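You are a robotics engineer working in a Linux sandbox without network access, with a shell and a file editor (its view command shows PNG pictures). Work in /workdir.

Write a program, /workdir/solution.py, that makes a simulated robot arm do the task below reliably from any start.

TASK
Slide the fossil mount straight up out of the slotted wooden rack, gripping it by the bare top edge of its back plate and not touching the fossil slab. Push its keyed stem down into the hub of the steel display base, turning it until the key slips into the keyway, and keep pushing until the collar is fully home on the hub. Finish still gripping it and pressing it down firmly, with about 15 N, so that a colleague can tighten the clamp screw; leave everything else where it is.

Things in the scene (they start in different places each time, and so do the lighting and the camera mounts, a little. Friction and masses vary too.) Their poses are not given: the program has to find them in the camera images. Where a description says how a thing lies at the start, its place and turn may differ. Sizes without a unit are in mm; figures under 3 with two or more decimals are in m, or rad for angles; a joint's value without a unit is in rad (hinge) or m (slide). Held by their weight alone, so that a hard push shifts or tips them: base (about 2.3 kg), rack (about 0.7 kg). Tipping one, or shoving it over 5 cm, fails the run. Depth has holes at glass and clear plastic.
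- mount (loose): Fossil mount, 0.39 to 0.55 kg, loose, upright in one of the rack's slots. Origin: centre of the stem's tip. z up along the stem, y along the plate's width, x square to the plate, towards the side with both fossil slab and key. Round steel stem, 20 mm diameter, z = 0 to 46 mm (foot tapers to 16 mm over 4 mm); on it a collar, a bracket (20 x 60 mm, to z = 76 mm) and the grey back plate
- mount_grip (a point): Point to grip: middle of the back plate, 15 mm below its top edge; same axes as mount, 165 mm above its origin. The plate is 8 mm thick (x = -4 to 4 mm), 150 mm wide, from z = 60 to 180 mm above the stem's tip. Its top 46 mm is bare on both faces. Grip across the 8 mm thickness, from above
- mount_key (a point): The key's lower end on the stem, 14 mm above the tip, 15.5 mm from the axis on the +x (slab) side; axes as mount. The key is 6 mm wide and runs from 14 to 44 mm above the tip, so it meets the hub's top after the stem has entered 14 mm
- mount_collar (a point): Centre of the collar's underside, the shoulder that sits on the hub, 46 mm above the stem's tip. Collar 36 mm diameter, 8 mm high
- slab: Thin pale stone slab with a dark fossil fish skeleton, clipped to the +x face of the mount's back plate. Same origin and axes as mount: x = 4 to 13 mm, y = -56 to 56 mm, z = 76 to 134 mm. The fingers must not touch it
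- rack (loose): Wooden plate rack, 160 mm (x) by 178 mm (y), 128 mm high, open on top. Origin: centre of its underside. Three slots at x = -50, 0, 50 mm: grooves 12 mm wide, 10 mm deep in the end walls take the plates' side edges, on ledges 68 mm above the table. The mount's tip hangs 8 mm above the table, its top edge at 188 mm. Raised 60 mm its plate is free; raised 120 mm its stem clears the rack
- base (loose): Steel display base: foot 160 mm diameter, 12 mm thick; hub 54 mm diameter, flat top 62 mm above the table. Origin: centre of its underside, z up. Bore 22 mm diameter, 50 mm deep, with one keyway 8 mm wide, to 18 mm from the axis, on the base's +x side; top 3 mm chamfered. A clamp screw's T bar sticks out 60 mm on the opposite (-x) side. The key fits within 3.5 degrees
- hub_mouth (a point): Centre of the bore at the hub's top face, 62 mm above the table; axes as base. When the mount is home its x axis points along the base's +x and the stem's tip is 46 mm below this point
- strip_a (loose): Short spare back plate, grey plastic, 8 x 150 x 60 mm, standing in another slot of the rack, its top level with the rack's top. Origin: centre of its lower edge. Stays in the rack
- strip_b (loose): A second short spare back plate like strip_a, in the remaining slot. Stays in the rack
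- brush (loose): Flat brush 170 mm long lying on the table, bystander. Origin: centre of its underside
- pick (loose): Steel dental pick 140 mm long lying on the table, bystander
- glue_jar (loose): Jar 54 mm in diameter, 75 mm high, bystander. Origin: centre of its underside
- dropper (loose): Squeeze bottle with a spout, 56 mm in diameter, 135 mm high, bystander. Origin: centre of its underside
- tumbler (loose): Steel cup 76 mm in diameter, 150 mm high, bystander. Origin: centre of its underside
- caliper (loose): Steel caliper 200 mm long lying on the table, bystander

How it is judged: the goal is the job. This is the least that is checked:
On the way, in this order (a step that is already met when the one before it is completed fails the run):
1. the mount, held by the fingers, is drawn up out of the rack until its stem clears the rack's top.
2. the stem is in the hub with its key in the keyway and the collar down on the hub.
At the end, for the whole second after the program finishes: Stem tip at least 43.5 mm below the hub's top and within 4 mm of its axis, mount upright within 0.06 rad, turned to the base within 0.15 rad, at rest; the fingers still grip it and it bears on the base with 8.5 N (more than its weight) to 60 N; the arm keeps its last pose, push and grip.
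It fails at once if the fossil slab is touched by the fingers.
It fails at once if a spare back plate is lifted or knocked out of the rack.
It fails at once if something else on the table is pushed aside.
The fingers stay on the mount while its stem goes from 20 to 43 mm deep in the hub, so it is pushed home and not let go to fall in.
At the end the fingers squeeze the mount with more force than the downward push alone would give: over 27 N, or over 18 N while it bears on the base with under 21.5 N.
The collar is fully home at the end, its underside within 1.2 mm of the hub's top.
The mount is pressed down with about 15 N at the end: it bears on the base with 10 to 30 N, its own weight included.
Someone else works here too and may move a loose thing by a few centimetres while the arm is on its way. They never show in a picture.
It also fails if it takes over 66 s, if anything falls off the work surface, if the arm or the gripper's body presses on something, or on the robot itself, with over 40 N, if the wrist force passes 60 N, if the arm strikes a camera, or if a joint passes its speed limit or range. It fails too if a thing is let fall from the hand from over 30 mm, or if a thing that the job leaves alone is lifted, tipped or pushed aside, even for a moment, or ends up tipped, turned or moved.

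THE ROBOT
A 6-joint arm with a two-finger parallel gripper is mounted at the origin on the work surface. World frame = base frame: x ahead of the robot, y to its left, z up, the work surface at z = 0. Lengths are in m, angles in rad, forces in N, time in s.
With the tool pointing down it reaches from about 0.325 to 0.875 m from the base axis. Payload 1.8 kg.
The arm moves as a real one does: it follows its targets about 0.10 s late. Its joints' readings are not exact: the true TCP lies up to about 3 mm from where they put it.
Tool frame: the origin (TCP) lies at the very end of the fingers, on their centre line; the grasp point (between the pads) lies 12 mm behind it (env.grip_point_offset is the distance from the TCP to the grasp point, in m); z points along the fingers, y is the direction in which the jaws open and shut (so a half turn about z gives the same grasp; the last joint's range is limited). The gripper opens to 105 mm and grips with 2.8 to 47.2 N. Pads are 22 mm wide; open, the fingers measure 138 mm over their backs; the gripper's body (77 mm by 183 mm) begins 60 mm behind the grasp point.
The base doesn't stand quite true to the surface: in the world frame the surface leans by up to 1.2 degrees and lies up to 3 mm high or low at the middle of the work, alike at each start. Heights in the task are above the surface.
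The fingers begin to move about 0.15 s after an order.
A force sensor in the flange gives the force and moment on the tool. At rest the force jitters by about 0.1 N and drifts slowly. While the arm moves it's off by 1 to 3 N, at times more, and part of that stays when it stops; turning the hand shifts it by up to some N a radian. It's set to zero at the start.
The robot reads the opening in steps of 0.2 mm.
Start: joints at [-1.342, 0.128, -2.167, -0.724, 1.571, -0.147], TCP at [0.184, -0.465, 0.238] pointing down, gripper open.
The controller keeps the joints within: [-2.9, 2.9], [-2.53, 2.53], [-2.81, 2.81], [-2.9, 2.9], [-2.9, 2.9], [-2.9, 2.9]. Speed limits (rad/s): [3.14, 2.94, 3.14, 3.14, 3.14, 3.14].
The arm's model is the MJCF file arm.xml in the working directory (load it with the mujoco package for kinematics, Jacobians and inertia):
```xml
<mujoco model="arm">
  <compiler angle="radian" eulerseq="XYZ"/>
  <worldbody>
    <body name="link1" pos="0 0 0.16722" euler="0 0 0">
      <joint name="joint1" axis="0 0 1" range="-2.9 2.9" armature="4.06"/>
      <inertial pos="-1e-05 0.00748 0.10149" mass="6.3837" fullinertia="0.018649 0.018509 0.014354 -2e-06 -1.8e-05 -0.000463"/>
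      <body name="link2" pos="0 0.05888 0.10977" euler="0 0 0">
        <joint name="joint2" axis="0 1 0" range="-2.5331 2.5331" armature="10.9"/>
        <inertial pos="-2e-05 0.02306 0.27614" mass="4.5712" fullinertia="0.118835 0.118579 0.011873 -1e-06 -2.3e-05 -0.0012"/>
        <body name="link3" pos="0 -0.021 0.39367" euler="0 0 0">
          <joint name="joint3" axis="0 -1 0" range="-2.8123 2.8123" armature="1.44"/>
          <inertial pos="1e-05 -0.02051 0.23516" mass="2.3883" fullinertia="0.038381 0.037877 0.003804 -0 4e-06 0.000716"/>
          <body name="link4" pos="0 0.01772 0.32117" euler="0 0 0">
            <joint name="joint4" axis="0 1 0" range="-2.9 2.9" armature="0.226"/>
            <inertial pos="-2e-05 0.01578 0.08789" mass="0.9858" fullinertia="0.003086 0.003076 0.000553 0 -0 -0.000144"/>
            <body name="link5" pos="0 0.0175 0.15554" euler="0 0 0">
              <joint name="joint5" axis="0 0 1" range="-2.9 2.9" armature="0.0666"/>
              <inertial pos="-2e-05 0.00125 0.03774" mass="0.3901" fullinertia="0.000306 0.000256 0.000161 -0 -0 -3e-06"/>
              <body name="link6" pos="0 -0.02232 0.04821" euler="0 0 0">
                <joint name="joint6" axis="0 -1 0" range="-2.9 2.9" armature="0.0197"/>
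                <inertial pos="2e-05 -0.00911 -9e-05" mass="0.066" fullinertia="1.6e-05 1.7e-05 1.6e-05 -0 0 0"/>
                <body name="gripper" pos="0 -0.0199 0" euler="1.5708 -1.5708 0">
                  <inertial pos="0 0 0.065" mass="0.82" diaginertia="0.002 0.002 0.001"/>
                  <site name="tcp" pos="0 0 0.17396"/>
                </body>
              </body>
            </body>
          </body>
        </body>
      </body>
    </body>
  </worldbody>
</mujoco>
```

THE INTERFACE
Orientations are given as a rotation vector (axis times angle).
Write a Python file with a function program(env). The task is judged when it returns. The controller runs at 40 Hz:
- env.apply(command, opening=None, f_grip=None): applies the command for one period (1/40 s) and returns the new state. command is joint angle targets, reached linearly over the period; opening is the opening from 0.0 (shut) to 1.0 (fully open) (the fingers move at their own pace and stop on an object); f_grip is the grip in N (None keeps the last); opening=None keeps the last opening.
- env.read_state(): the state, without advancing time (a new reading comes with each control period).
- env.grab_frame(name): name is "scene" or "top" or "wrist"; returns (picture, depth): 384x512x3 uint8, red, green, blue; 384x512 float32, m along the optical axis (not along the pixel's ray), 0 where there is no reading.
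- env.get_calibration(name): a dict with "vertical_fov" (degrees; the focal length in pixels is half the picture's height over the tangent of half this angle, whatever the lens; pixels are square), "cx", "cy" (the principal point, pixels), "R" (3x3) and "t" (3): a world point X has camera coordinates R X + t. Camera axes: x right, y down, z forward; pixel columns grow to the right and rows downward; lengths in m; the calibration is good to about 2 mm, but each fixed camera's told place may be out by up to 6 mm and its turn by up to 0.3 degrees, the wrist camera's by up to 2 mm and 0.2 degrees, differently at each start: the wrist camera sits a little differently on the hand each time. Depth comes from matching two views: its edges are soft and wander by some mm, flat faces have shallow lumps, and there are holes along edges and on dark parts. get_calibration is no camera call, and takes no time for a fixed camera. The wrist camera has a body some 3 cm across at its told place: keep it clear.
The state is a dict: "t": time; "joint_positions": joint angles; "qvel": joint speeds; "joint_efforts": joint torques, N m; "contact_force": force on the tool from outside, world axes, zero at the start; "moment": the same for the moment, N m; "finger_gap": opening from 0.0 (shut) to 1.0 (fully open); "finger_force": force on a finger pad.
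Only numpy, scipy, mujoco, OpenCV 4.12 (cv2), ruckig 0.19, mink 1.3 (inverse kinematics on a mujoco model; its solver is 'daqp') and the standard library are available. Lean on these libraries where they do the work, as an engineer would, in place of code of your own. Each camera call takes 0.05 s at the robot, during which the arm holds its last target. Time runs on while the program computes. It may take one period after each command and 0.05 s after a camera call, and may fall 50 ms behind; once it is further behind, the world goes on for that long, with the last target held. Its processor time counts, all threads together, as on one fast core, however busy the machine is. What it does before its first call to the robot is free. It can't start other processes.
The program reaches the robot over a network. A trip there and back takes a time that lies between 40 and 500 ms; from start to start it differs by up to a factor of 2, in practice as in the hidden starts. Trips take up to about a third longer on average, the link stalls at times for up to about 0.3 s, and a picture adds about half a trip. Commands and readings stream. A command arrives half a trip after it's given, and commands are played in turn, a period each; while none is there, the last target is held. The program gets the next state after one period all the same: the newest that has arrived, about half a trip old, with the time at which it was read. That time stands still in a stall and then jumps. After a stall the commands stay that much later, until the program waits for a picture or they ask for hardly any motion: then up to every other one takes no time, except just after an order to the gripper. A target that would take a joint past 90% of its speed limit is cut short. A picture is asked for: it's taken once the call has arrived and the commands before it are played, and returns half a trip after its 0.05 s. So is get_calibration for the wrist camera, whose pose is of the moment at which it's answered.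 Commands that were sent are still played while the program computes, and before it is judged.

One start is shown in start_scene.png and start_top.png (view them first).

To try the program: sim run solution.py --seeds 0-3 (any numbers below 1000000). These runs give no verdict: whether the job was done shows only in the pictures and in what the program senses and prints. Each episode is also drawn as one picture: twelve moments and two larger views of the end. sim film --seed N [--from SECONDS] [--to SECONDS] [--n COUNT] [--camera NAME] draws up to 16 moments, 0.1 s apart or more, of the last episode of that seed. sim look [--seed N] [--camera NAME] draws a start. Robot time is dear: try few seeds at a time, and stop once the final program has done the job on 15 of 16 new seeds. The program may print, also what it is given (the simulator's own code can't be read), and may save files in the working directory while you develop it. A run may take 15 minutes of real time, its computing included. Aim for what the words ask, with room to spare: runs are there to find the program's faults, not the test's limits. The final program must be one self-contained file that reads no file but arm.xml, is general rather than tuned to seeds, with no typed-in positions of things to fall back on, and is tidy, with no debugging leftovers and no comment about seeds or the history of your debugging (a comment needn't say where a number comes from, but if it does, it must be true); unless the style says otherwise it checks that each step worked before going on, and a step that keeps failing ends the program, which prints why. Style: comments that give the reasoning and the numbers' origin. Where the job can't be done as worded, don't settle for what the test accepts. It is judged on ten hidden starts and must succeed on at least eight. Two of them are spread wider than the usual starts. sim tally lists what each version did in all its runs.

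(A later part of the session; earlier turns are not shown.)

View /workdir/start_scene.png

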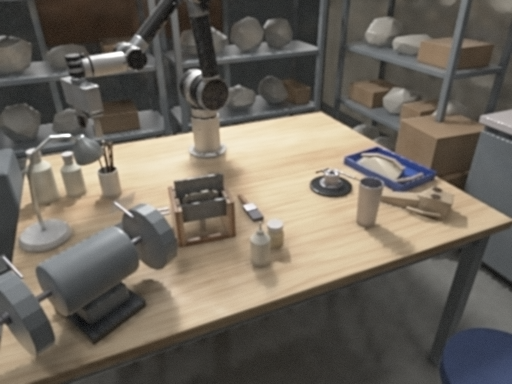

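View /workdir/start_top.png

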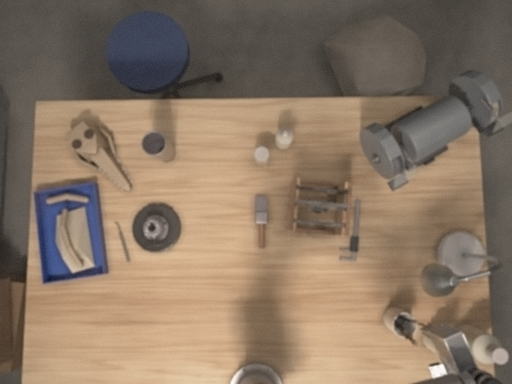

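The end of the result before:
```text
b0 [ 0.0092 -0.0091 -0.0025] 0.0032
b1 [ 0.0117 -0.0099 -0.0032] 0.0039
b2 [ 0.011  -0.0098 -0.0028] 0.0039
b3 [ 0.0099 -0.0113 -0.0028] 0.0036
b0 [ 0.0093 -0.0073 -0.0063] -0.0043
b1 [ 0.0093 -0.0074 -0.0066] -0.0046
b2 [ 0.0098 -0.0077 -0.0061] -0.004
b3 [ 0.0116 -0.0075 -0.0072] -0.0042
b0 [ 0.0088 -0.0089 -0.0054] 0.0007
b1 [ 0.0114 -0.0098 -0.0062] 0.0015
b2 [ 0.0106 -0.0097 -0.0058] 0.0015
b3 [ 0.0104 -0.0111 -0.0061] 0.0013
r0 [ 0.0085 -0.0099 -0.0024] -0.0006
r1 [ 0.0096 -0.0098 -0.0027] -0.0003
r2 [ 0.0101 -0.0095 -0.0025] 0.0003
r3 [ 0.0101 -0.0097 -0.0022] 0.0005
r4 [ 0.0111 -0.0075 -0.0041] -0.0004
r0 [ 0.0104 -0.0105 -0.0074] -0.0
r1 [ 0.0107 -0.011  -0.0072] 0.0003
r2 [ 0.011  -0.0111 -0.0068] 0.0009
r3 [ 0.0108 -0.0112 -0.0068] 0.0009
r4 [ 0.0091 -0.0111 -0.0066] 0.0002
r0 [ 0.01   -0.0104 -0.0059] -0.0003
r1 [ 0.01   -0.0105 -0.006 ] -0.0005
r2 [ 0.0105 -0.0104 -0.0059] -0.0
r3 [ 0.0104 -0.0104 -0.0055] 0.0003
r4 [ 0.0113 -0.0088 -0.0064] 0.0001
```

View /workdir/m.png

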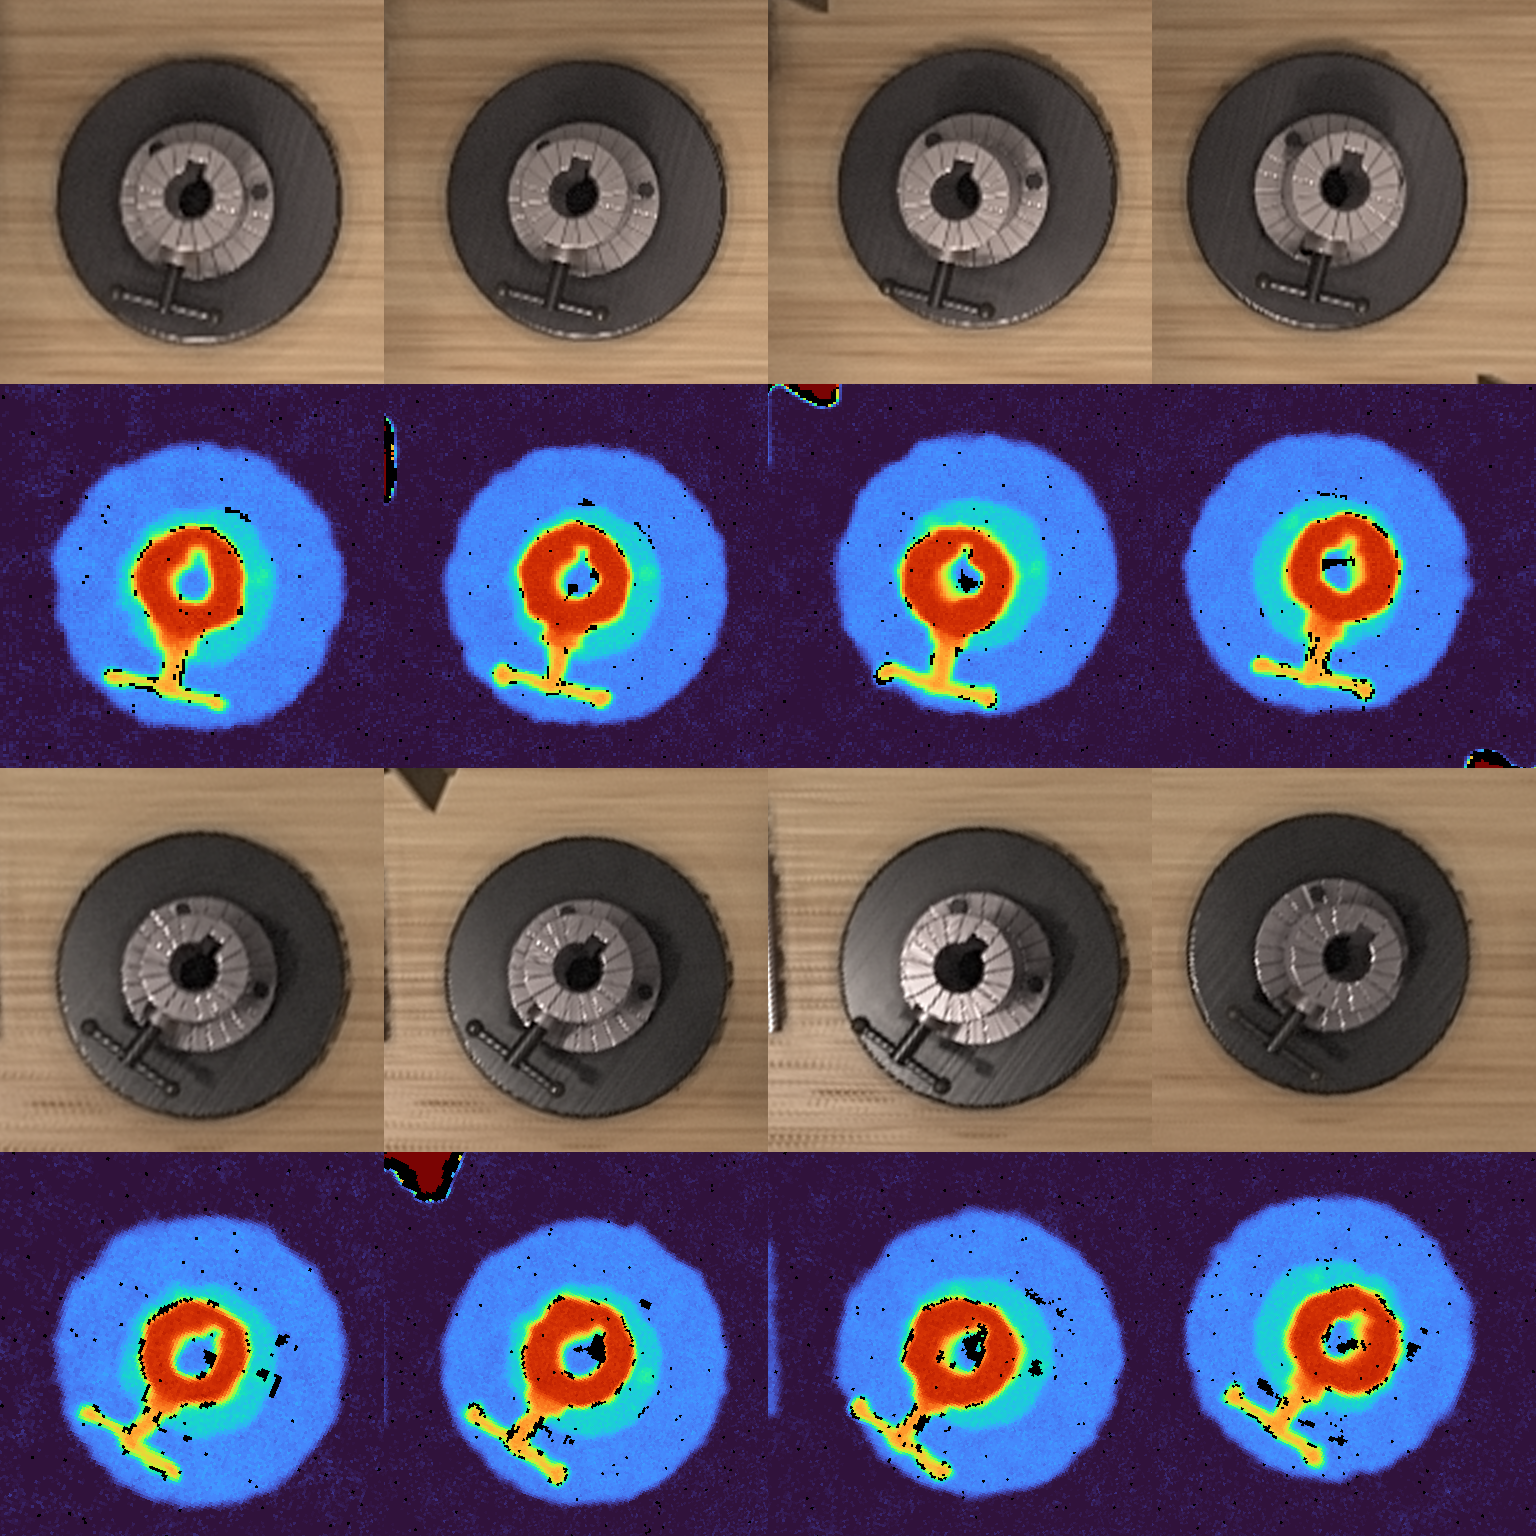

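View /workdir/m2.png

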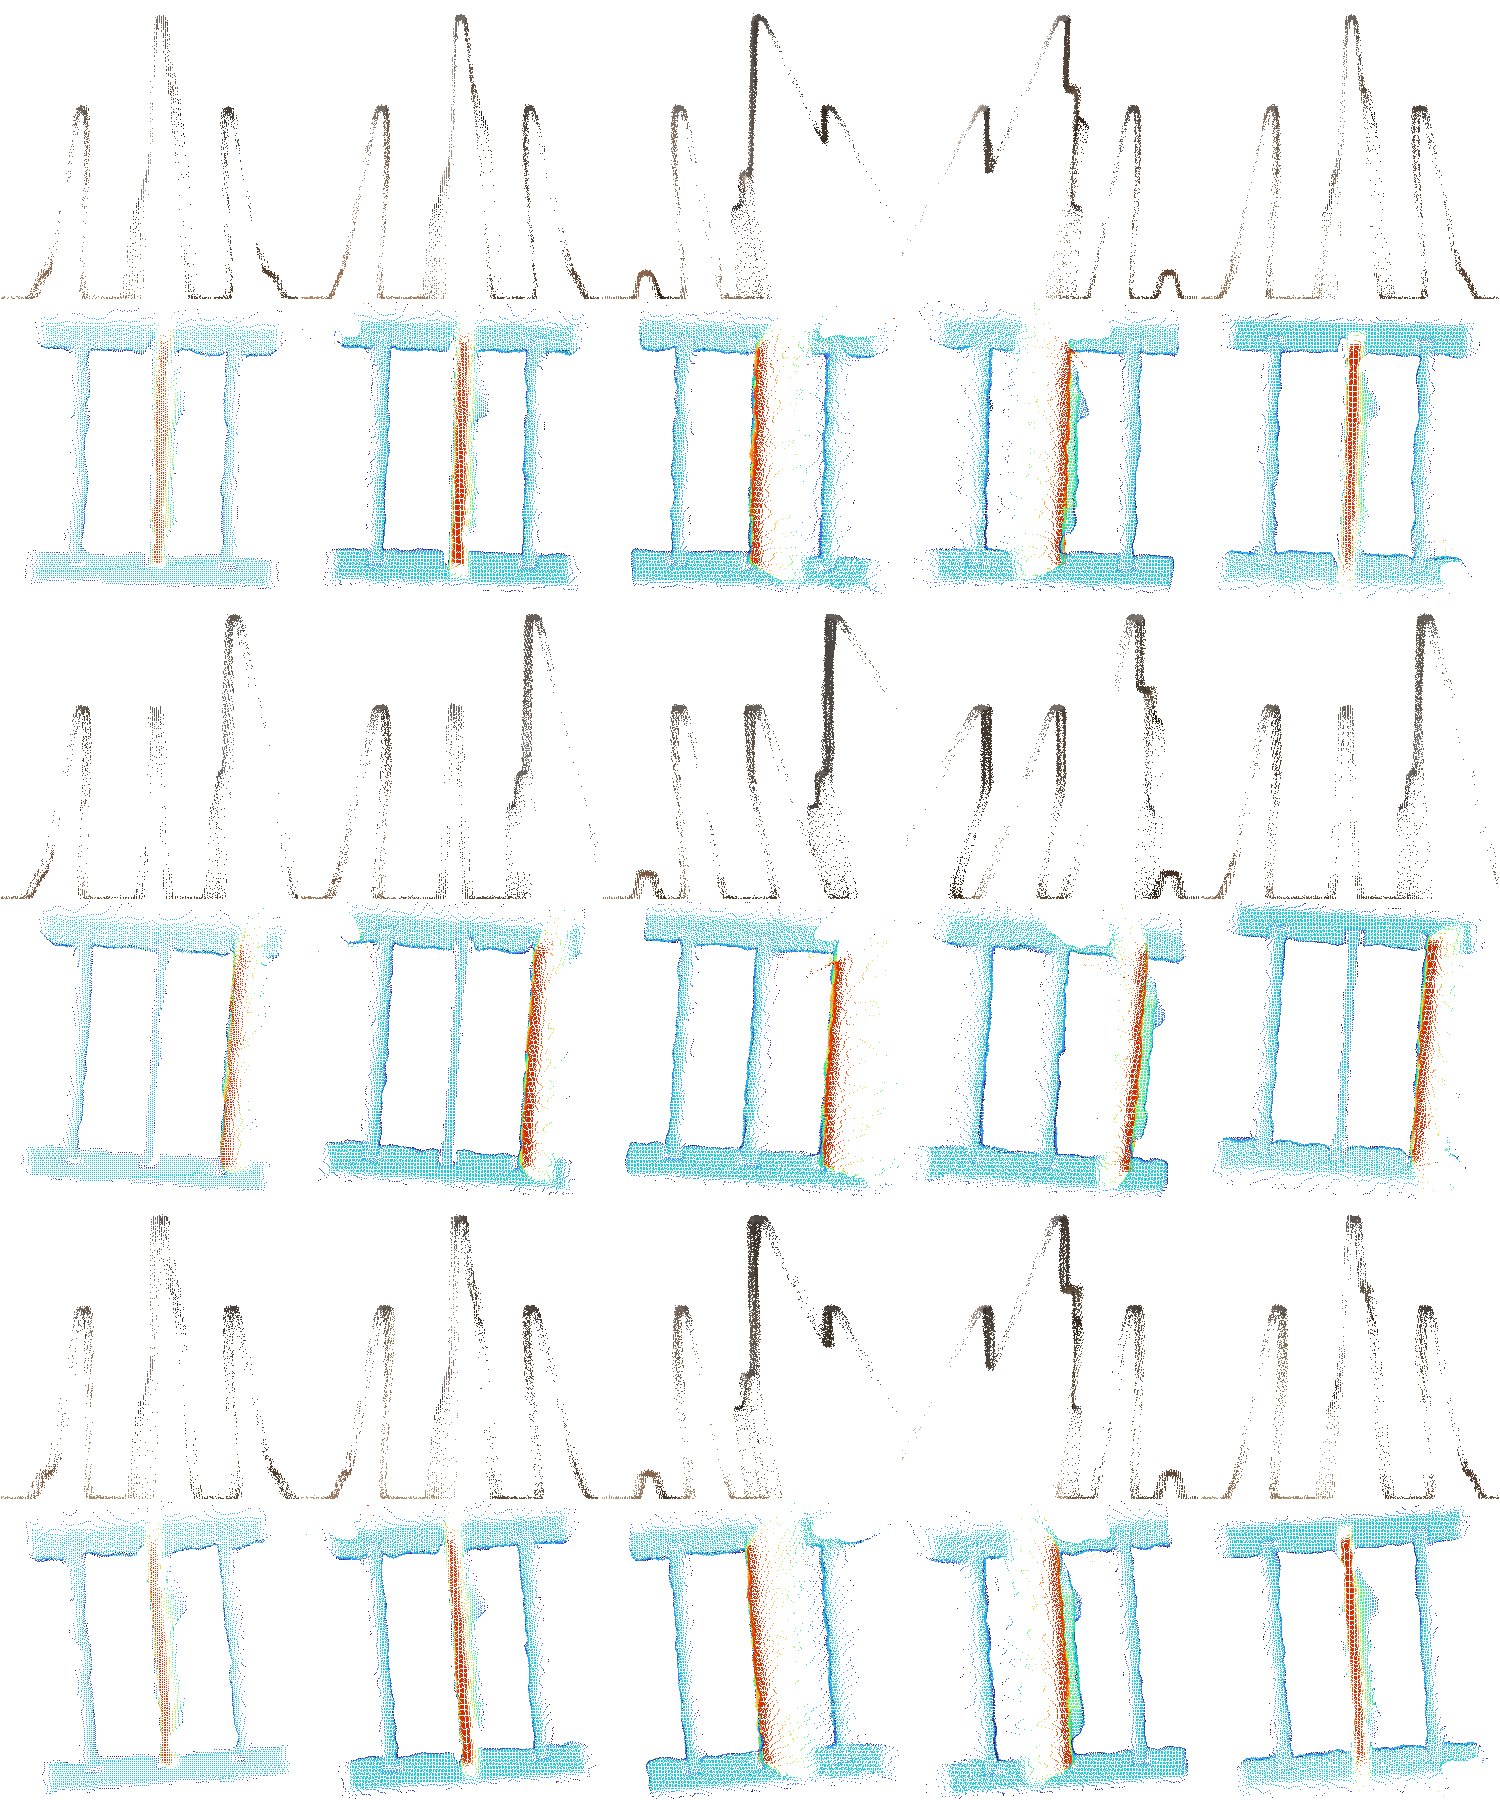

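```bash
cd /workdir; cat > vision.py <<'E'
from collections import deque
from dataclasses import dataclass

import cv2
import mink
import mujoco
import numpy as np
import ruckig
from scipy import ndimage, optimize, signal
from scipy.spatial.transform import Rotation

DT = 1 / 40

# Sizes from the task's description, in m.
PLATE_WIDTH, PLATE_THICKNESS = 0.150, 0.008
PLATE_TOP = 0.180           # above the stem's tip
GRIP_HEIGHT = 0.165         # above the stem's tip
RACKED_TOP = 0.188          # the plate's top edge above the table, while in the rack
RACK_TOP = 0.128
FOOT_RADIUS, FOOT_TOP = 0.080, 0.012
HUB_RADIUS, HUB_TOP = 0.027, 0.062
KEY_DEPTH, HOME_DEPTH = 0.014, 0.046    # tip's depth when key / collar meet the hub


class Failed(Exception):
    """A step did not work; the message says why."""


def wrap(angle):
    return (angle + np.pi) % (2 * np.pi) - np.pi


def turn(yaw):
    return Rotation.from_rotvec([0, 0, yaw]).as_matrix()


@dataclass
class Pose:
    """A frame that stands upright on the leaning table."""
    p: np.ndarray           # origin, world frame
    yaw: float              # turn about the table's normal
    lean: np.ndarray        # rotation that takes world z to the table's normal

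    @property
    def R(self):
        return self.lean @ turn(self.yaw)

    def moved(self, x=0.0, y=0.0, z=0.0, yaw=0.0):
        return Pose(self.p + self.R @ [x, y, z], self.yaw + yaw, self.lean)

    def local(self, points):
        return (points - self.p) @ self.R


class View:
    """One picture as a point cloud, with the table's plane fitted to it."""

    def __init__(self, rgb, depth, calibration):
        self.rgb, self.valid = rgb.astype(np.float32), depth > 0
        self.R, self.t = np.asarray(calibration["R"]), np.asarray(calibration["t"])
        self.eye = -self.R.T @ self.t
        self.focal = depth.shape[0] / 2 / np.tan(np.radians(calibration["vertical_fov"]) / 2)
        self.centre = np.array([calibration["cx"], calibration["cy"]])
        row, column = np.indices(depth.shape)
        rays = np.dstack([(column - self.centre[0]) / self.focal,
                          (row - self.centre[1]) / self.focal, np.ones(depth.shape)])
        self.points = (rays * depth[..., None] - self.t) @ self.R
        self.table = self._fit_table()

    def _fit_table(self):
        # A lean of 1.2 degrees keeps the surface within 30 mm of z = 0; the band then
        # narrows until only bare table is left in it.
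        points = self.points[self.valid & (np.abs(self.points[..., 2]) < 0.03)][::11]
        if len(points) < 500:
            raise Failed("the camera sees too little of the table")
        basis = np.c_[points[:, :2], np.ones(len(points))]
        plane = np.array([0, 0, np.median(points[:, 2])])
        for band in (0.012, 0.008, 0.005, 0.004, 0.003):
            near = np.abs(basis @ plane - points[:, 2]) < band
            plane = np.linalg.lstsq(basis[near], points[near, 2], rcond=None)[0]
        lean = Rotation.from_rotvec([plane[1], -plane[0], 0]).as_matrix()
        return Pose(np.array([0, 0, plane[2]]), 0.0, lean)

    def on_table(self, pose):
        """The pose set down on this view's table, so that z in it is height above the table."""
        x, y, _ = self.table.local(pose.p)
        return self.table.moved(x, y, yaw=pose.yaw)

    def sample(self, image, frame, points):
        """Values of an image of this view at a 2-D array of points given in a frame."""
        in_camera = (points @ frame.R.T + frame.p) @ self.R.T + self.t
        pixels = in_camera[..., :2] / in_camera[..., 2:] * self.focal + self.centre
        return cv2.remap(image.astype(np.float32), pixels.astype(np.float32), None, cv2.INTER_LINEAR)


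class HeightMap:
    """The greatest height above the table in each cell of a square around a pose."""

    def __init__(self, view, around, half_width, cell):
        self.frame, self.cell = view.on_table(around), cell
        self.middle = round(half_width / cell)
        points = self.frame.local(view.points[view.valid])
        index = np.round(points[:, :2] / cell).astype(int) + self.middle
        inside = ((index >= 0) & (index <= 2 * self.middle)).all(axis=1)
        self.height = np.full((2 * self.middle + 1,) * 2, -1.0)
        np.maximum.at(self.height, tuple(index[inside].T), points[inside, 2])
        # Cells of a pattern: 0.12 m each way holds the rack or the base and a margin.
        reach = round(0.12 / cell)
        self.grid = np.mgrid[-reach:reach + 1, -reach:reach + 1] * cell

    def share(self, low, high, pattern):
        """For each placing of the pattern, the share of its cells with a height in the range."""
        layer = ((self.height > low) & (self.height < high)).astype(np.float32)
        return signal.fftconvolve(layer, np.float32(pattern[::-1, ::-1] / pattern.sum()), "same")

    def turned_grid(self, yaw):
        return np.tensordot(turn(-yaw)[:2, :2], self.grid, 1)

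    def best(self, score, yaw=0.0):
        index = np.unravel_index(score.argmax(), score.shape)
        x, y = (np.array(index) - self.middle) * self.cell
        return score[index], self.frame.moved(x, y, yaw=yaw)


def spot_rack(heights):
    """Rough pose of the rack, up to a half turn: two walls, three plates, and air around them."""
    found = []
    for yaw in np.radians(np.arange(-90, 90, 10)):
        x, y = np.abs(heights.turned_grid(yaw))
        walls = (x < 0.080) & (np.abs(y - 0.079) < 0.010)
        plates = (y < 0.070) & ((x < 0.006) | (np.abs(x - 0.050) < 0.006))
        gaps = (y < 0.060) & (np.abs(x - 0.025) < 0.008)
        margin = (x < 0.110) & ((x > 0.090) | (y > 0.100))
        score = (heights.share(0.10, 0.145, walls) + 0.5 * heights.share(0.10, 0.20, plates)
                 - 1.5 * heights.share(0.10, 1.0, gaps | margin))
        found.append(heights.best(score, yaw))
    score, pose = max(found, key=lambda item: item[0])
    if score < 0.5:
        raise Failed("no rack in sight")
    return pose


def spot_base(heights):
    """Rough place of the base: a hub on a low disc with bare table around it."""
    radius = np.hypot(*heights.grid)
    foot = (radius > 0.035) & (radius < 0.074)
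    score = (heights.share(0.040, 0.069, radius < HUB_RADIUS)
             + heights.share(0.007, 0.030, foot)
             - heights.share(0.007, 1.0, (radius > 0.090) & (radius < 0.110)))
    score, pose = heights.best(score)
    if score < 0.8:
        raise Failed("no base in sight")
    return pose


def fit_robustly(residual, start, scale):
    return optimize.least_squares(residual, start, loss="cauchy", f_scale=scale).x


def measure_hub(view, guess):
    """Place of the hub's mouth, from the foot's rim in the colour picture; yaw as guessed.

    The rim is the base's longest edge, and dark steel on wood is far sharper than depth.
    """
    frame = spot_base(HeightMap(view, guess, 0.16, 0.004))
    # Whatever stands higher than the hub (the hand, the mount) hides the rim behind it.
    hidden = ndimage.binary_dilation(view.valid & (frame.local(view.points)[..., 2] > 0.075), iterations=4)
    # Wood is redder than it is blue, in the shade too; steel is neutral.
    woodiness = (view.rgb[..., 0] - view.rgb[..., 2]) / (view.rgb.sum(axis=2) + 30)
    angles = np.radians(np.arange(0, 360, 2))
    spokes = np.c_[np.cos(angles), np.sin(angles)]
    for span in (0.012, 0.004):
        radii = FOOT_RADIUS + np.arange(-span, span, 0.00025)
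        points = np.dstack([spokes[:, None] * radii[:, None], np.full((len(angles), len(radii)), FOOT_TOP)])
        rise = ndimage.gaussian_filter1d(view.sample(woodiness, frame, points), 3, axis=1, order=1)
        usable = (view.sample(~hidden, frame, points).min(axis=1) > 0.99) & (rise.max(axis=1) > 0.003)
        rim = (spokes * radii[rise.argmax(axis=1), None])[usable]
        if len(rim) < len(angles) / 3:
            raise Failed("too little of the base's rim is in sight")

        def misfit(circle):
            return np.linalg.norm(rim - circle[:2], axis=1) - circle[2]

        circle = fit_robustly(misfit, [0, 0, FOOT_RADIUS], 0.0005)
        frame = frame.moved(*circle[:2])
    if DEBUG: print('   rim',len(rim),circle[2].round(4),np.median(np.abs(misfit(circle))).round(5))
    if abs(circle[2] - FOOT_RADIUS) > 0.003 or np.median(np.abs(misfit(circle))) > 0.001:
        raise Failed("the base's rim does not fit its circle")
    return frame.moved(z=HUB_TOP)


def measure_keyway(view, hub):
    """The hub's pose with x along the keyway, from the clamp screw's T bar opposite it.

    The bar is four times as far from the axis as the keyway, so it gives a finer angle.
    """
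    frame = view.on_table(hub)
    points = frame.local(view.points)
    hidden = ndimage.binary_dilation(view.valid & (points[..., 2] > 0.075), iterations=4)
    x, y, z = points[view.valid & ~hidden].T
    radius = np.hypot(x, y)
    # Between the foot and the hub's top, and clear of the hub, there is only the screw.
    screw = np.c_[x, y][(z > 0.038) & (z < HUB_TOP) & (radius > 0.037) & (radius < 0.075)]
    if len(screw) < 40:
        raise Failed("the clamp screw is not in sight")
    # Nearest distance to a T: a shank along -x and a crossbar about 58 mm out, 56 mm long
    # (as seen in wrist depth pictures).
    def misfit(shape):
        along, across = (screw @ turn(shape[0])[:2, :2]).T
        to_shank = np.hypot(across, np.maximum(along + HUB_RADIUS, 0) + np.minimum(along + shape[1], 0))
        to_bar = np.hypot(along + shape[1], np.maximum(np.abs(across) - 0.026, 0))
        return np.minimum(to_shank, to_bar)

    middle = np.median(screw, axis=0)
    shape = fit_robustly(misfit, [np.arctan2(-middle[1], -middle[0]), 0.058], 0.004)
    across = (screw @ turn(shape[0])[:2, :2])[misfit(shape) < 0.005, 1]
    if DEBUG: print('   T',len(screw),shape[1].round(4),len(across),np.mean(across < -0.012).round(2), np.mean(across > 0.012).round(2), np.percentile(across,[1,99]).round(4), np.median(z[(z>0.05)&(radius<.024)&(radius>.016)]).round(4))
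    if len(across) < 0.7 * len(screw) or min(np.mean(across < -0.012), np.mean(across > 0.012)) < 0.08:
        raise Failed("the clamp screw's T bar is not wholly in sight")
    return hub.moved(yaw=shape[0])


def find_top_edge(view, guess):
    """Pose of the racked mount (origin at the tip, x up to a half turn), from its top edge."""
    frame = view.on_table(guess)
    points = frame.local(view.points)
    x, y, z = np.moveaxis(points, 2, 0)
    near = view.valid & (np.hypot(x, y) < 0.19) & (np.abs(z - RACKED_TOP) < 0.008)
    labels, count = ndimage.label(ndimage.binary_closing(near, iterations=2))
    for label in np.argsort(-np.bincount(labels.ravel(), minlength=count + 1)):
        edge = points[near & (labels == label)]
        if label == 0 or len(edge) < 100:
            continue
        across = np.linalg.eigh(np.cov(edge[:, :2].T))[1][:, 0]
        yaw = np.arctan(across[1] / across[0])
        low, high = np.percentile(edge @ turn(yaw), [0.5, 99.5], axis=0)
        if DEBUG: print('   edge',len(edge),(high-low).round(4),np.percentile(edge[:,2],80).round(4))
        if high[0] - low[0] < 0.020 and abs(high[1] - low[1] - PLATE_WIDTH) < 0.012:
            x, y, _ = (low + high) / 2
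            return frame.moved(yaw=yaw).moved(x, y, RACKED_TOP - PLATE_TOP)
    raise Failed("the mount's top edge is not in sight")


def measure_mount(view, guess):
    """Full pose of the racked mount, from a view slanting down onto either face of its plate."""
    mount = find_top_edge(view, guess)
    if mount.local(view.eye)[0] < 0:
        mount = mount.moved(yaw=np.pi)      # x now points out of the face in sight

    # The bare face is a big flat target, free of the soft edges of depth.
    x, y, z = mount.local(view.points[view.valid]).T
    face = (np.abs(x - PLATE_THICKNESS / 2) < 0.005) & (np.abs(y) < 0.065) & (z > 0.145) & (z < 0.172)
    if face.sum() < 150:
        raise Failed("the plate's face is not in sight")
    offset, slope = fit_robustly(lambda line: x[face] - line[0] - line[1] * y[face], [0.004, 0], 0.001)
    mount = mount.moved(offset - PLATE_THICKNESS / 2, yaw=-slope)

    # The plate's two side edges, in colour, centre it along its width.
    step = 0.00025
    y, z = np.meshgrid(np.arange(-340, 341) * step, np.linspace(0.150, 0.176, 14))
    colours = view.sample(view.rgb, mount, np.dstack([np.full(y.shape, PLATE_THICKNESS / 2), y, z]))
    edges = np.linalg.norm(ndimage.gaussian_filter1d(colours.mean(axis=0), 3, axis=0, order=1), axis=1)
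    ends = []
    for side in (-1, 1):
        window = np.abs(y[0] - side * PLATE_WIDTH / 2) < 0.004
        ends.append(y[0, window][edges[window].argmax()])
    if DEBUG: print('   face',face.sum(),round(offset,4),round(slope,4),'ends',np.round(ends,4),round(ends[1]-ends[0],4))
    if abs(ends[1] - ends[0] - PLATE_WIDTH) < 0.002:    # otherwise the depth's middle stands
        mount = mount.moved(y=np.mean(ends))

    # Where the slab would be, the surface is either 9 mm proud of the plate or level with it.
    x, y, z = mount.local(view.points[view.valid]).T
    patch = (x > 0) & (x < 0.022) & (np.abs(y) < 0.045) & (z > 0.095) & (z < 0.125)
    if patch.sum() < 50:
        raise Failed("cannot see which face carries the slab")
    if DEBUG: print('   slab',patch.sum(),np.median(x[patch]).round(4))
    return mount if np.median(x[patch]) > 0.0085 else mount.moved(yaw=np.pi)
DEBUG=True
E
cat > t1.py <<'E'
from vision import *
import pickle,glob,time
W=Pose(np.array([0.55,0,0]),0,np.eye(3))
def s(p): return f'{(p.p*1000).round(1)} {np.degrees(wrap(p.yaw)):.2f}'
for f in sorted(glob.glob('data/p[01]*')):
    o=pickle.load(open(f,'rb')); t=time.time()
    v=View(*o['top'][0],o['top'][1]); H=HeightMap(v,W,0.55,0.005); r=spot_rack(H); b=spot_base(H); print(f,s(r),s(b),time.time()-t)
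    if 'r0' not in o: continue
    for t in ['r0','r1','r2','r3','r4']:
        t0=time.time();v=View(*o[t][0],o[t][1])
        try: print(t,s(find_top_edge(v,r)) if t in('r0','r1','r4') else s(measure_mount(v,r)),round(time.time()-t0,2))
        except Failed as e: print(t,e)
    for t in ['b0','b1','b2','b3','b4']:
        t0=time.time();v=View(*o[t][0],o[t][1])
        try: print(t,s(measure_keyway(v,measure_hub(v,b))),round(time.time()-t0,2))
        except Failed as e: print(t,e)
E
OMP_NUM_THREADS=1 python t1.py
```

```text
data/p0_0.pkl [494.9 205.    3.8] -10.00 [ 624.9 -264.9    9.2] 0.00 0.2728102207183838
data/p0_1.pkl [ 595.  -265.     4.6] 20.00 [600.  295.    2.1] 0.00 0.17505502700805664
data/p1_496_240.pkl [500.  235.   -1.1] 0.00 [ 500.  -125.     3.7] 0.00 0.29193115234375
   edge 554 [0.0075 0.1451 0.0092] 0.1879
r0 [504.7 239.7   7.5] 1.66 0.06
   edge 1290 [0.0076 0.1471 0.0097] 0.1884
r1 [505.1 240.1   7.8] 1.68 0.03
   edge 1874 [0.0105 0.1458 0.0097] 0.1882
   face 1574 0.0046 0.0021 ends [-0.074   0.0755] 0.1495
   slab 753 0.0057
r2 [504.1 241.2   8.4] 1.83 0.06
   edge 1835 [0.0106 0.1443 0.0097] 0.1882
   face 1327 0.0034 -0.0039 ends [-0.0718  0.073 ] 0.1448
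   slab 626 0.0102
r3 [504.7 241.3   8.6] 2.05 0.06
   edge 1168 [0.0075 0.146  0.0096] 0.1882
r4 [498.8 241.6   7.6] 1.90 0.03
   rim 164 0.077 0.0002
   T 172 0.0562 167 0.18 0.2 [-0.0283  0.0289] 0.0618
b0 [ 497.3 -127.2   65.2] -14.11 0.09
   rim 180 0.077 0.00024
   T 293 0.0559 284 0.25 0.22 [-0.0289  0.0288] 0.0618
b1 [ 498.5 -128.    65.9] -13.99 0.08
   rim 178 0.0771 0.00017
   T 311 0.0572 293 0.23 0.18 [-0.0288  0.0286] 0.0617
b2 [ 498.9 -128.1   65.9] -14.08 0.09
   rim 179 0.0769 0.0001
b3 the base's rim does not fit its circle
   rim 163 0.0769 0.00016
b4 the base's rim does not fit its circle
data/p1_508_-191.pkl [ 510.  -195.    -1.7] -20.00 [460.  315.   -6.4] 0.00 0.1489274501800537
   edge 723 [0.0096 0.1434 0.01  ] 0.1886
r0 [ 563.9 -210.2    8.7] -18.24 0.08
   edge 1625 [0.0096 0.1451 0.01  ] 0.1887
r1 [ 563.  -211.6    9.1] -18.48 0.03
   edge 2069 [0.0129 0.1372 0.0104] 0.1887
r2 the mount's top edge is not in sight
   edge 1587 [0.009  0.1473 0.01  ] 0.1887
   face 658 0.0034 0.0003 ends [-0.0738  0.0735] 0.1472
   slab 351 0.0107
r3 [ 563.9 -208.7    9.6] -18.31 0.06
   edge 1564 [0.0093 0.146  0.0104] 0.1888
r4 [ 556.8 -213.     8.8] -18.41 0.03
   rim 180 0.0772 0.0002
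   T 164 0.0559 164 0.22 0.18 [-0.0273  0.0288] 0.0617
b0 [455.2 310.6  57.6] -36.51 0.08
   rim 180 0.0772 0.0002
   T 268 0.0566 262 0.26 0.2 [-0.0291  0.0294] 0.0618
b1 [454.9 310.2  57.3] -36.68 0.08
   rim 178 0.0772 0.00024
   T 242 0.0572 236 0.26 0.21 [-0.0291  0.0296] 0.062
b2 [456.  310.4  57.9] -37.82 0.08
   rim 180 0.0772 0.00016
   T 276 0.055 269 0.22 0.22 [-0.0288  0.0282] 0.062
b3 [461.5 313.   57.7] -37.00 0.08
   rim 164 0.0771 0.00012
   T 272 0.0551 261 0.21 0.25 [-0.0291  0.0278] 0.0619
b4 [461.5 313.1  57.7] -36.99 0.08
data/p1_636_76.pkl [640.   74.9  -6.4] 0.00 [ 580.  -120.1   -5.1] 0.00 0.14705228805541992
   edge 517 [0.0072 0.1449 0.009 ] 0.1878
r0 [644.9  76.7   7.8] -4.03 0.03
   edge 1196 [0.0075 0.1472 0.0094] 0.1882
r1 [644.6  75.3   7.6] -4.27 0.03
   edge 1826 [0.0111 0.1437 0.0094] 0.1881
   face 1621 0.0041 0.0031 ends [-0.0728  0.076 ] 0.1488
   slab 753 0.0046
r2 [644.5  75.4   8.1] -4.10 0.06
   edge 1834 [0.0104 0.1463 0.0096] 0.1881
   face 1299 0.0038 0.0037 ends [-0.0735  0.074 ] 0.1475
   slab 628 0.0116
r3 [643.7  78.    8.3] -4.22 0.06
   edge 1091 [0.0067 0.147  0.0095] 0.1882
r4 [640.2  74.4   8.1] -4.10 0.03
   rim 173 0.0771 0.00014
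   T 179 0.0574 177 0.16 0.25 [-0.0275  0.0271] 0.0614
b0 [ 579.8 -121.4   62.8] -26.51 0.08
   rim 180 0.0771 0.00013
   T 281 0.0569 275 0.17 0.24 [-0.028   0.0289] 0.0618
b1 [ 581.  -120.9   63.6] -27.10 0.08
   rim 179 0.0772 0.00016
   T 295 0.0573 284 0.17 0.21 [-0.0276  0.0281] 0.0619
b2 [ 581.4 -121.    63.5] -27.26 0.08
   rim 178 0.0771 0.00013
   T 296 0.055 289 0.21 0.23 [-0.0293  0.0286] 0.0618
b3 [ 583.8 -118.1   63.3] -26.38 0.08
   rim 162 0.0771 0.00016
   T 307 0.0552 298 0.21 0.22 [-0.029   0.0285] 0.0617
b4 [ 583.9 -118.    63.3] -26.09 0.09
```

```bash
cd /workdir; cat > t2.py <<'E'
import vision
from vision import *
vision.DEBUG=False
import pickle,glob,time
W=Pose(np.array([0.55,0,0]),0,np.eye(3))
np.set_printoptions(linewidth=200,suppress=True)
rows=[]
for f in sorted(glob.glob('data/p1*')):
    o=pickle.load(open(f,'rb'))
    v=View(*o['top'][0],o['top'][1]); H=HeightMap(v,W,0.55,0.005); r=spot_rack(H); b=spot_base(H)
    v=View(*o['b2'][0],o['b2'][1]); fr=measure_hub(v,b).moved(z=-HUB_TOP)
    angles = np.radians(np.arange(0, 360, 2)); spokes = np.c_[np.cos(angles), np.sin(angles)]; radii=np.arange(0.072,0.086,0.001)
    points = np.dstack([spokes[:, None] * radii[:, None], np.full((len(angles), len(radii)), FOOT_TOP)])
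    c=np.median(v.sample(v.rgb,fr,points),0); print(radii*1000,c.mean(1).round(),(c[:,0]-c[:,2]).round(),(np.median(v.sample(fr.local(v.points)[...,2],fr,points),0)*1000).round(1),sep='\n')
    for t in ['r2','r3']:
        v=View(*o[t][0],o[t][1])
        try: m=measure_mount(v,r)
        except Failed: continue
        y, z = np.meshgrid(np.arange(-360, 361) * .00025, np.arange(0.19, 0.13, -.00025))
        im=v.sample(v.rgb,m,np.dstack([np.full(y.shape,.004*np.sign(m.local(v.eye)[0])),y,z]))[...,::-1].copy()*1.4
        im[::8,60]=(0,0,255); im[::8,660]=(0,0,255); im[40,::8]=(0,0,255); rows.append(im)
while len(rows)%2: rows.append(rows[0]*0)
cv2.imwrite('m.png',np.vstack([np.hstack(rows[i:i+2]) for i in range(0,len(rows),2)]))
E
python t2.py
```

View /workdir/m.png

```text
[72. 73. 74. 75. 76. 77. 78. 79. 80. 81. 82. 83. 84. 85.]
[ 63.  62.  63.  58.  53.  46.  48.  75. 102. 111. 114. 117. 124. 129.]
[ 9.  9. 10. 11. 13. 17. 21. 28. 35. 41. 45. 48. 55. 58.]
[12.  11.8 11.7 11.5 11.   9.9  8.   5.6  3.5  1.6  0.7  0.3  0.1 -0. ]
[72. 73. 74. 75. 76. 77. 78. 79. 80. 81. 82. 83. 84. 85.]
[ 65.  65.  65.  64.  55.  45.  40.  59.  92. 109. 115. 117. 120. 124.]
[ 6.  6.  8.  8. 10. 14. 19. 26. 33. 40. 44. 47. 50. 50.]
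[12.2 12.1 12.  11.8 11.4 10.7  9.3  7.   4.4  2.5  1.1  0.4  0.  -0.1]
[72. 73. 74. 75. 76. 77. 78. 79. 80. 81. 82. 83. 84. 85.]
[ 64.  64.  64.  62.  57.  51.  50.  68.  98. 113. 117. 119. 122. 126.]
[ 9. 10. 10. 12. 14. 17. 21. 29. 35. 41. 47. 50. 53. 55.]
[12.3 12.2 12.1 11.8 11.2 10.4  8.4  5.9  3.3  1.5  0.6  0.2  0.1  0. ]
[ WARN:0@2.162] global loadsave.cpp:1063 imwrite_ Unsupported depth image for selected encoder is fallbacked to CV_8U.
```

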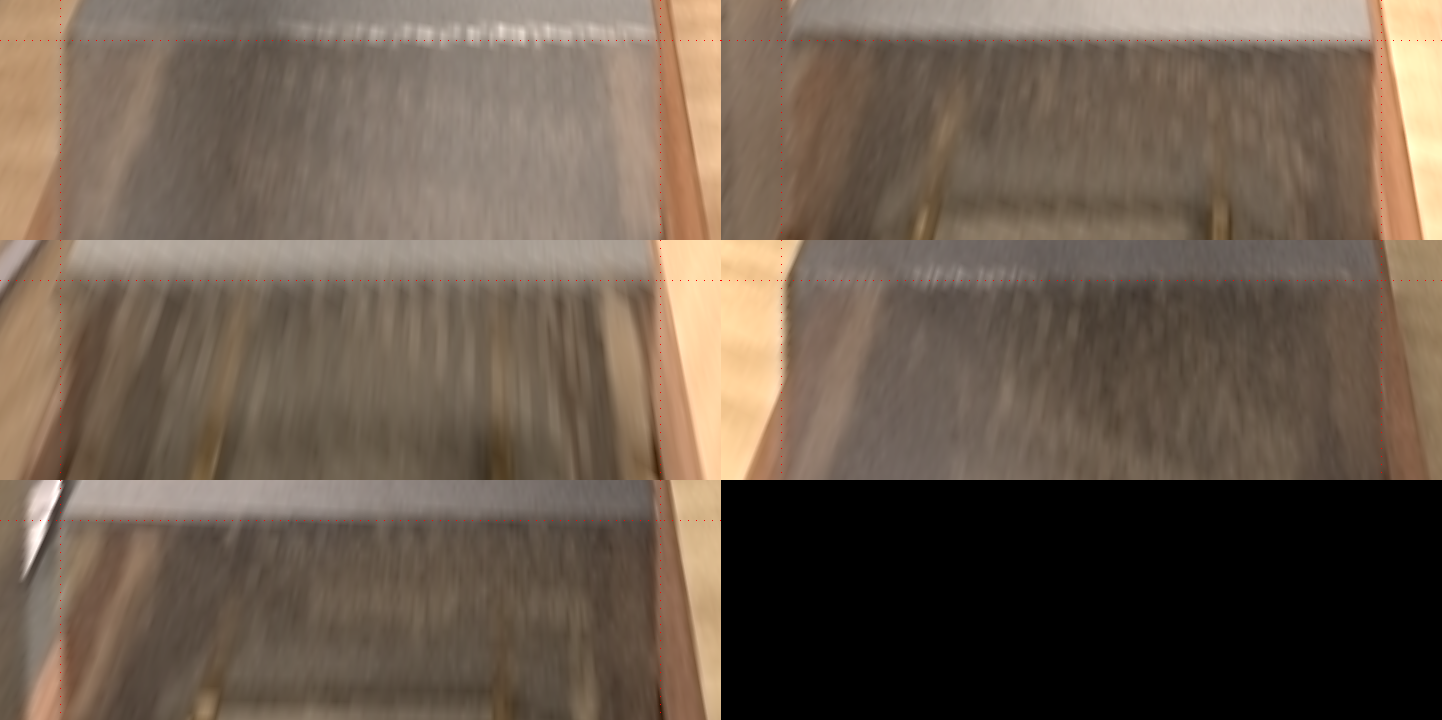

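```bash
cd /workdir; sed -i 's/abs(circle\[2\] - FOOT_RADIUS) > 0.003/abs(circle[2] - FOOT_RADIUS) > 0.005/; s/PLATE_WIDTH) < 0.002:/PLATE_WIDTH) < 0.004:/; s/PLATE_WIDTH) < 0.012/PLATE_WIDTH) < 0.015/' vision.py
cat > robot1.py <<'E'
FLIP = np.array([[1.0, 0, 0], [0, -1, 0], [0, 0, -1]])
import pickle
LOG=[];PICS=[]
class Arm:
    def __init__(self, env):
        self.env = env
        self.kin = mink.Configuration(mujoco.MjModel.from_xml_path("arm.xml"))
        self.task = mink.FrameTask("tcp", "site", position_cost=1.0, orientation_cost=0.3)
        self.state = env.read_state()
        self.q = np.array(self.state["joint_positions"])
        self.recent = deque([self.state], maxlen=12)
        self.pose=None; self.camera_error=np.zeros(3); self.tag=''
    def tcp(self, q):
        self.kin.update(q)
        T = self.kin.get_transform_frame_to_world("tcp", "site")
        return T.translation().copy(), T.rotation().as_matrix()
    def solve(self, pose, q):
        self.kin.update(q)
        self.task.set_target(mink.SE3.from_rotation_and_translation(mink.SO3.from_matrix(pose.R @ FLIP), pose.p))
        for _ in range(40):
            step = mink.solve_ik(self.kin, [self.task], 1.0, "daqp", damping=1e-6, limits=[])
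            size = np.abs(step).max()
            self.kin.integrate_inplace(step * 0.3 / max(size, 0.3), 1.0)
            if size < 1e-3:
                return self.kin.q.copy()
        raise Failed("out of reach")
    def send(self, q, **k):
        self.q = q; self.state = self.env.apply(q, **k); self.recent.append(self.state); LOG.append((self.tag,q,self.state,self.pose))
    def set(self,pose):
        self.pose=pose; self.send(self.solve(pose,self.q))
    def wait(self, T, **k):
        for _ in range(round(T / DT)): self.send(self.q, **k)
    def force(self,n=8): return np.mean([s['contact_force'] for s in list(self.recent)[-n:]],0)
    def profile(self, d, v, a):
        inp = ruckig.InputParameter(1); inp.target_position = [d]; inp.max_velocity = [v]; inp.max_acceleration = [a]; inp.max_jerk = [6*a]
        tr = ruckig.Trajectory(1); ruckig.Ruckig(1).calculate(inp, tr)
        return [tr.at_time(min(t, tr.duration))[0][0]/d for t in np.arange(DT, tr.duration + DT, DT)]
    def swing(self, pose):
        az = np.arctan2(pose.p[1], pose.p[0])
        q0=self.q; q = self.solve(pose, np.r_[az, q0[1:5], wrap(az - pose.yaw)])
        for s in self.profile(max(np.abs((q-q0)*[1,1,1,1,1,.6]).max(),1e-6), 1.3, 3): self.send(q0 + s*(q-q0))
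        self.pose=pose
    def line(self, pose, v=0.25, a=0.8):
        p0=self.pose; dp=pose.p-p0.p; dy=wrap(pose.yaw-p0.yaw)
        for s in self.profile(max(np.linalg.norm(dp),abs(dy)*.15,1e-6), v, a): self.set(Pose(p0.p+s*dp,p0.yaw+s*dy,pose.lean))
    def look(self,name='wrist'):
        if name=='wrist': self.wait(0.3)
        rgb,dp=self.env.grab_frame(name); c=dict(self.env.get_calibration(name))
        PICS.append((self.tag,rgb,dp,dict(c),self.pose,self.env.read_state()))
        if name=='wrist': c['t']=c['t']-c['R']@(self.pose.R@self.camera_error)
        return View(rgb,dp,c)
def S(p): return f'{(p.p*1000).round(1)} {np.degrees(wrap(p.yaw)):.2f}'
def wrist(p,yaw): return abs(wrap(np.arctan2(p[1],p[0])-yaw))
def program(env):
    A=Arm(env)
    try: job(A)
    finally: pickle.dump((LOG,[(a,b,c,d,None if e is None else (e.p,e.yaw,e.lean),f) for a,b,c,d,e,f in PICS]) if not LOG.__setitem__(slice(None),[(a,b,c,None if e is None else (e.p,e.yaw,e.lean)) for a,b,c,e in LOG]) else 0,open(f'data/p2_{A.name}.pkl','wb'))
def job(A):
    def say(*a): print(f"{A.state['t']:.1f}",*a); A.tag=a[0]
    v=A.look('top'); H=HeightMap(v,Pose(np.array([.55,0,0]),0,np.eye(3)),.55,.005); rack=spot_rack(H); base=spot_base(H)
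    A.name=f'{rack.p[0]*1000:.0f}_{rack.p[1]*1000:.0f}'
    p,R=A.tcp(A.q); A.pose=Pose(p,np.arctan2(R[1,0],R[0,0]),np.eye(3))
    A.line(A.pose.moved(z=.36-p[2]))
    az=np.arctan2(base.p[1],base.p[0])
    say('base0')
    A.swing(base.moved(z=.33,yaw=az+np.pi/2)); A.line(base.moved(z=.25,yaw=az+np.pi/2))
    v=A.look(); h1=measure_keyway(v,measure_hub(v,base)); P1=A.pose
    A.swing(A.pose.moved(yaw=-np.pi)); v=A.look(); h2=measure_keyway(v,measure_hub(v,base))
    e=(h1.p-h2.p)/2; e[2]=0; A.camera_error=-P1.R.T@e; hub=Pose((h1.p+h2.p)/2,h1.yaw+wrap(h2.yaw-h1.yaw)/2,h2.lean)
    say('rack',S(h1),S(h2),A.camera_error.round(4))
    A.line(A.pose.moved(z=.06))
    hand=min([rack.moved(yaw=np.pi/2),rack.moved(yaw=-np.pi/2)],key=lambda h:max(wrist(h.p,h.yaw),wrist(hub.p,h.yaw)))
    A.swing(hand.moved(-.065,.09,.32)); m=measure_mount(A.look(),rack); say('mount',S(m))
    tw=min([np.pi/2,-np.pi/2],key=lambda t:max(wrist(m.p,m.yaw+t),wrist(hub.p,hub.yaw+t)))
    A.swing(m.moved(yaw=tw).moved(-.065,.07,.29)); v=A.look(); m=measure_mount(v,m); say('mount2',S(m),tw)
    z=GRIP_HEIGHT-A.env.grip_point_offset
    A.send(A.q,opening=.5,f_grip=40)
    A.line(m.moved(z=.21,yaw=tw)); v=A.look()
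    try: say('pre',S(find_top_edge(v,m)))
    except Failed as e: say('pre',e)
    A.line(m.moved(z=z,yaw=tw),.1,.4); A.look(); f0=A.force(); say('close',f0)
    A.wait(1.5,opening=0); say('closed',A.force()-f0,A.state['finger_gap']*105,A.state['finger_force']); A.look()
    A.line(A.pose.moved(z=.07),.05,.2); A.line(A.pose.moved(z=.1),.15,.5); A.look(); say('lifted',A.force()-f0)
    def tip(d,x=0,y=0,yaw=0): return hub.moved(x,y,z-d,tw+yaw)
    A.swing(tip(-.115).moved(y=-.05)); A.line(tip(-.03).moved(y=-.05)); v=A.look(); hub=measure_keyway(v,measure_hub(v,hub)); say('hub',S(hub))
    A.line(tip(-.015)); v=A.look(); h=measure_hub(v,hub); say('hub2',S(h)); hub=h
    A.line(tip(-.004),.05,.2); A.wait(.5); f0=A.force(); say('in',f0)
    off=np.zeros(2); d=-.004
    def F(n=2): return (A.force(n)-f0)@hub.R
    def down(to,v,lim):
        nonlocal d,off
        for i in range(400):
            f=F(); off=off+np.clip(np.sign(f[:2])*np.maximum(abs(f[:2])-1.5,0)*.0005,-.003,.003)*DT
            if f[2]>lim or d>=to: break
            d+=v*DT; A.set(tip(d,*off))
        A.wait(.5); say('down',d,off,F(8))
    down(.011,.005,8)
    for ax in range(2):
        for sg in (1,-1):
            o=off.copy(); A.tag=f'wig{ax}{sg}'
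            while abs(o-off).max()<.004 and abs(F()[ax])<3:
                o[ax]+=sg*.002*DT; A.set(tip(d,*o))
            A.wait(.4); say('wig',ax,sg,o,F(6)); A.line(tip(d,*off),.02,.2); A.wait(.3)
    down(.042,.008,8); down(.05,.0015,8); A.wait(1); say('end',F(8)); A.look()
E
cat vision.py robot1.py > probe2.py; sim run probe2.py --seeds 4-5
```

```text
seed 4: stopped at 24.76 s: the program stopped with an error, or used up its computing time (24.76 s, 0.57 s of it while the program computed)
  peaks (forces smoothed over 0.04 s; joint_speed as a share of its limit): {'wrist_N': 7.02, 'joint_speed': 0.69}
  printed:
    Traceback (most recent call last):
      File "/workdir/probe2.py", line 334, in program
        try: job(A)
             ~~~^^^
      File "/workdir/probe2.py", line 364, in job
        A.line(tip(-.015)); v=A.look(); h=measure_hub(v,hub); say('hub2',S(h)); hub=h
                                          ~~~~~~~~~~~^^^^^^^
      File "/workdir/probe2.py", line 165, in measure_hub
        frame = spot_base(HeightMap(view, guess, 0.16, 0.004))
      File "/workdir/probe2.py", line 152, in spot_base
        raise Failed("no base in sight")
    program.Failed: no base in sight
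    1.3 base0
       rim 180 0.0771 0.00016
       T 312 0.0549 304 0.21 0.25 [-0.0286  0.0288] 0.0618
       rim 179 0.0771 0.00014
       T 289 0.0571 277 0.21 0.2 [-0.0286  0.0292] 0.0618
    6.7 rack [ 583.7 -116.9   62.7] -26.14 [ 581.1 -120.6   63.3] -27.21 [-0.002   0.0009 -0.    ]
       edge 1474 [0.0103 0.1462 0.0093] 0.188
       face 1194 0.004 -0.0025 ends [-0.074   0.0752] 0.1492
       slab 663 0.011
    9.2 mount [640.9  77.4   8.1] -4.00
       edge 1702 [0.0103 0.1444 0.0095] 0.1881
       face 1269 0.0042 -0.0056 ends [-0.0738  0.0752] 0.149
       slab 605 0.0047
    12.0 mount2 [643.6  72.3   8.6] -3.88 1.5707963267948966
       edge 2213 [0.0085 0.1436 0.0095] 0.1884
    13.6 pre [644.   76.6   8.5] -4.20
    15.2 close [6.713189   2.19236661 0.15368812]
    17.0 closed [-2.61593518  0.51588869  6.58030625] 7.8231776765375844 39.77913022041321
    20.8 lifted [-0.14225915  0.28306031 -5.05013267]
       rim 115 0.0772 0.00017
       T 310 0.0558 294 0.21 0.2 [-0.0295  0.0281] 0.0619
    23.1 hub [ 582.7 -120.2   62.2] -27.00
seed 5: stopped at 25.07 s: the program stopped with an error, or used up its computing time (25.07 s, 0.44 s of it while the program computed)
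  peaks (forces smoothed over 0.04 s; joint_speed as a share of its limit): {'wrist_N': 11.83, 'joint_speed': 0.69}
  printed:
    Traceback (most recent call last):
      File "/workdir/probe2.py", line 334, in program
        try: job(A)
             ~~~^^^
      File "/workdir/probe2.py", line 364, in job
        A.line(tip(-.015)); v=A.look(); h=measure_hub(v,hub); say('hub2',S(h)); hub=h
                                          ~~~~~~~~~~~^^^^^^^
      File "/workdir/probe2.py", line 165, in measure_hub
        frame = spot_base(HeightMap(view, guess, 0.16, 0.004))
      File "/workdir/probe2.py", line 152, in spot_base
        raise Failed("no base in sight")
    program.Failed: no base in sight
    1.2 base0
       rim 180 0.0771 0.00014
       T 286 0.0547 285 0.23 0.21 [-0.0295  0.0289] 0.0618
       rim 178 0.0772 0.00021
       T 263 0.057 255 0.16 0.25 [-0.0278  0.0289] 0.0619
    7.1 rack [458.5 314.2  57.3] -37.94 [458.3 308.8  57.8] -36.01 [-0.0022  0.0016 -0.    ]
       edge 1742 [0.0121 0.145  0.0103] 0.1886
       face 1963 0.0053 0.0025 ends [-0.0742  0.075 ] 0.1492
       slab 971 0.0058
    10.6 mount [ 560.  -213.9    8.5] -18.64
       edge 1770 [0.0107 0.1461 0.0099] 0.1887
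       face 1359 0.0047 -0.0029 ends [-0.0735  0.0788] 0.1522
       slab 670 0.0047
    12.0 mount2 [ 562.  -214.5   10.2] -18.21 1.5707963267948966
       edge 2411 [0.0091 0.1407 0.0098] 0.1889
    13.6 pre [ 562.7 -208.7    9.6] -18.36
    15.1 close [-0.27142949 -5.38277814  0.44759683]
    17.0 closed [-6.31769937  2.33217012  9.20449564] 8.13610478359909 39.624018925026725
    20.8 lifted [ 0.23452018 -0.49868035 -5.02709223]
       rim 119 0.0771 0.00015
       T 286 0.0562 271 0.22 0.2 [-0.0293  0.028 ] 0.0619
    23.5 hub [459.7 311.7  57.6] -36.96
seed 4 drawn, picture: /workdir/pics/film_7_4.png
seed 5 drawn, picture: /workdir/pics/film_7_5.png
2 run
```

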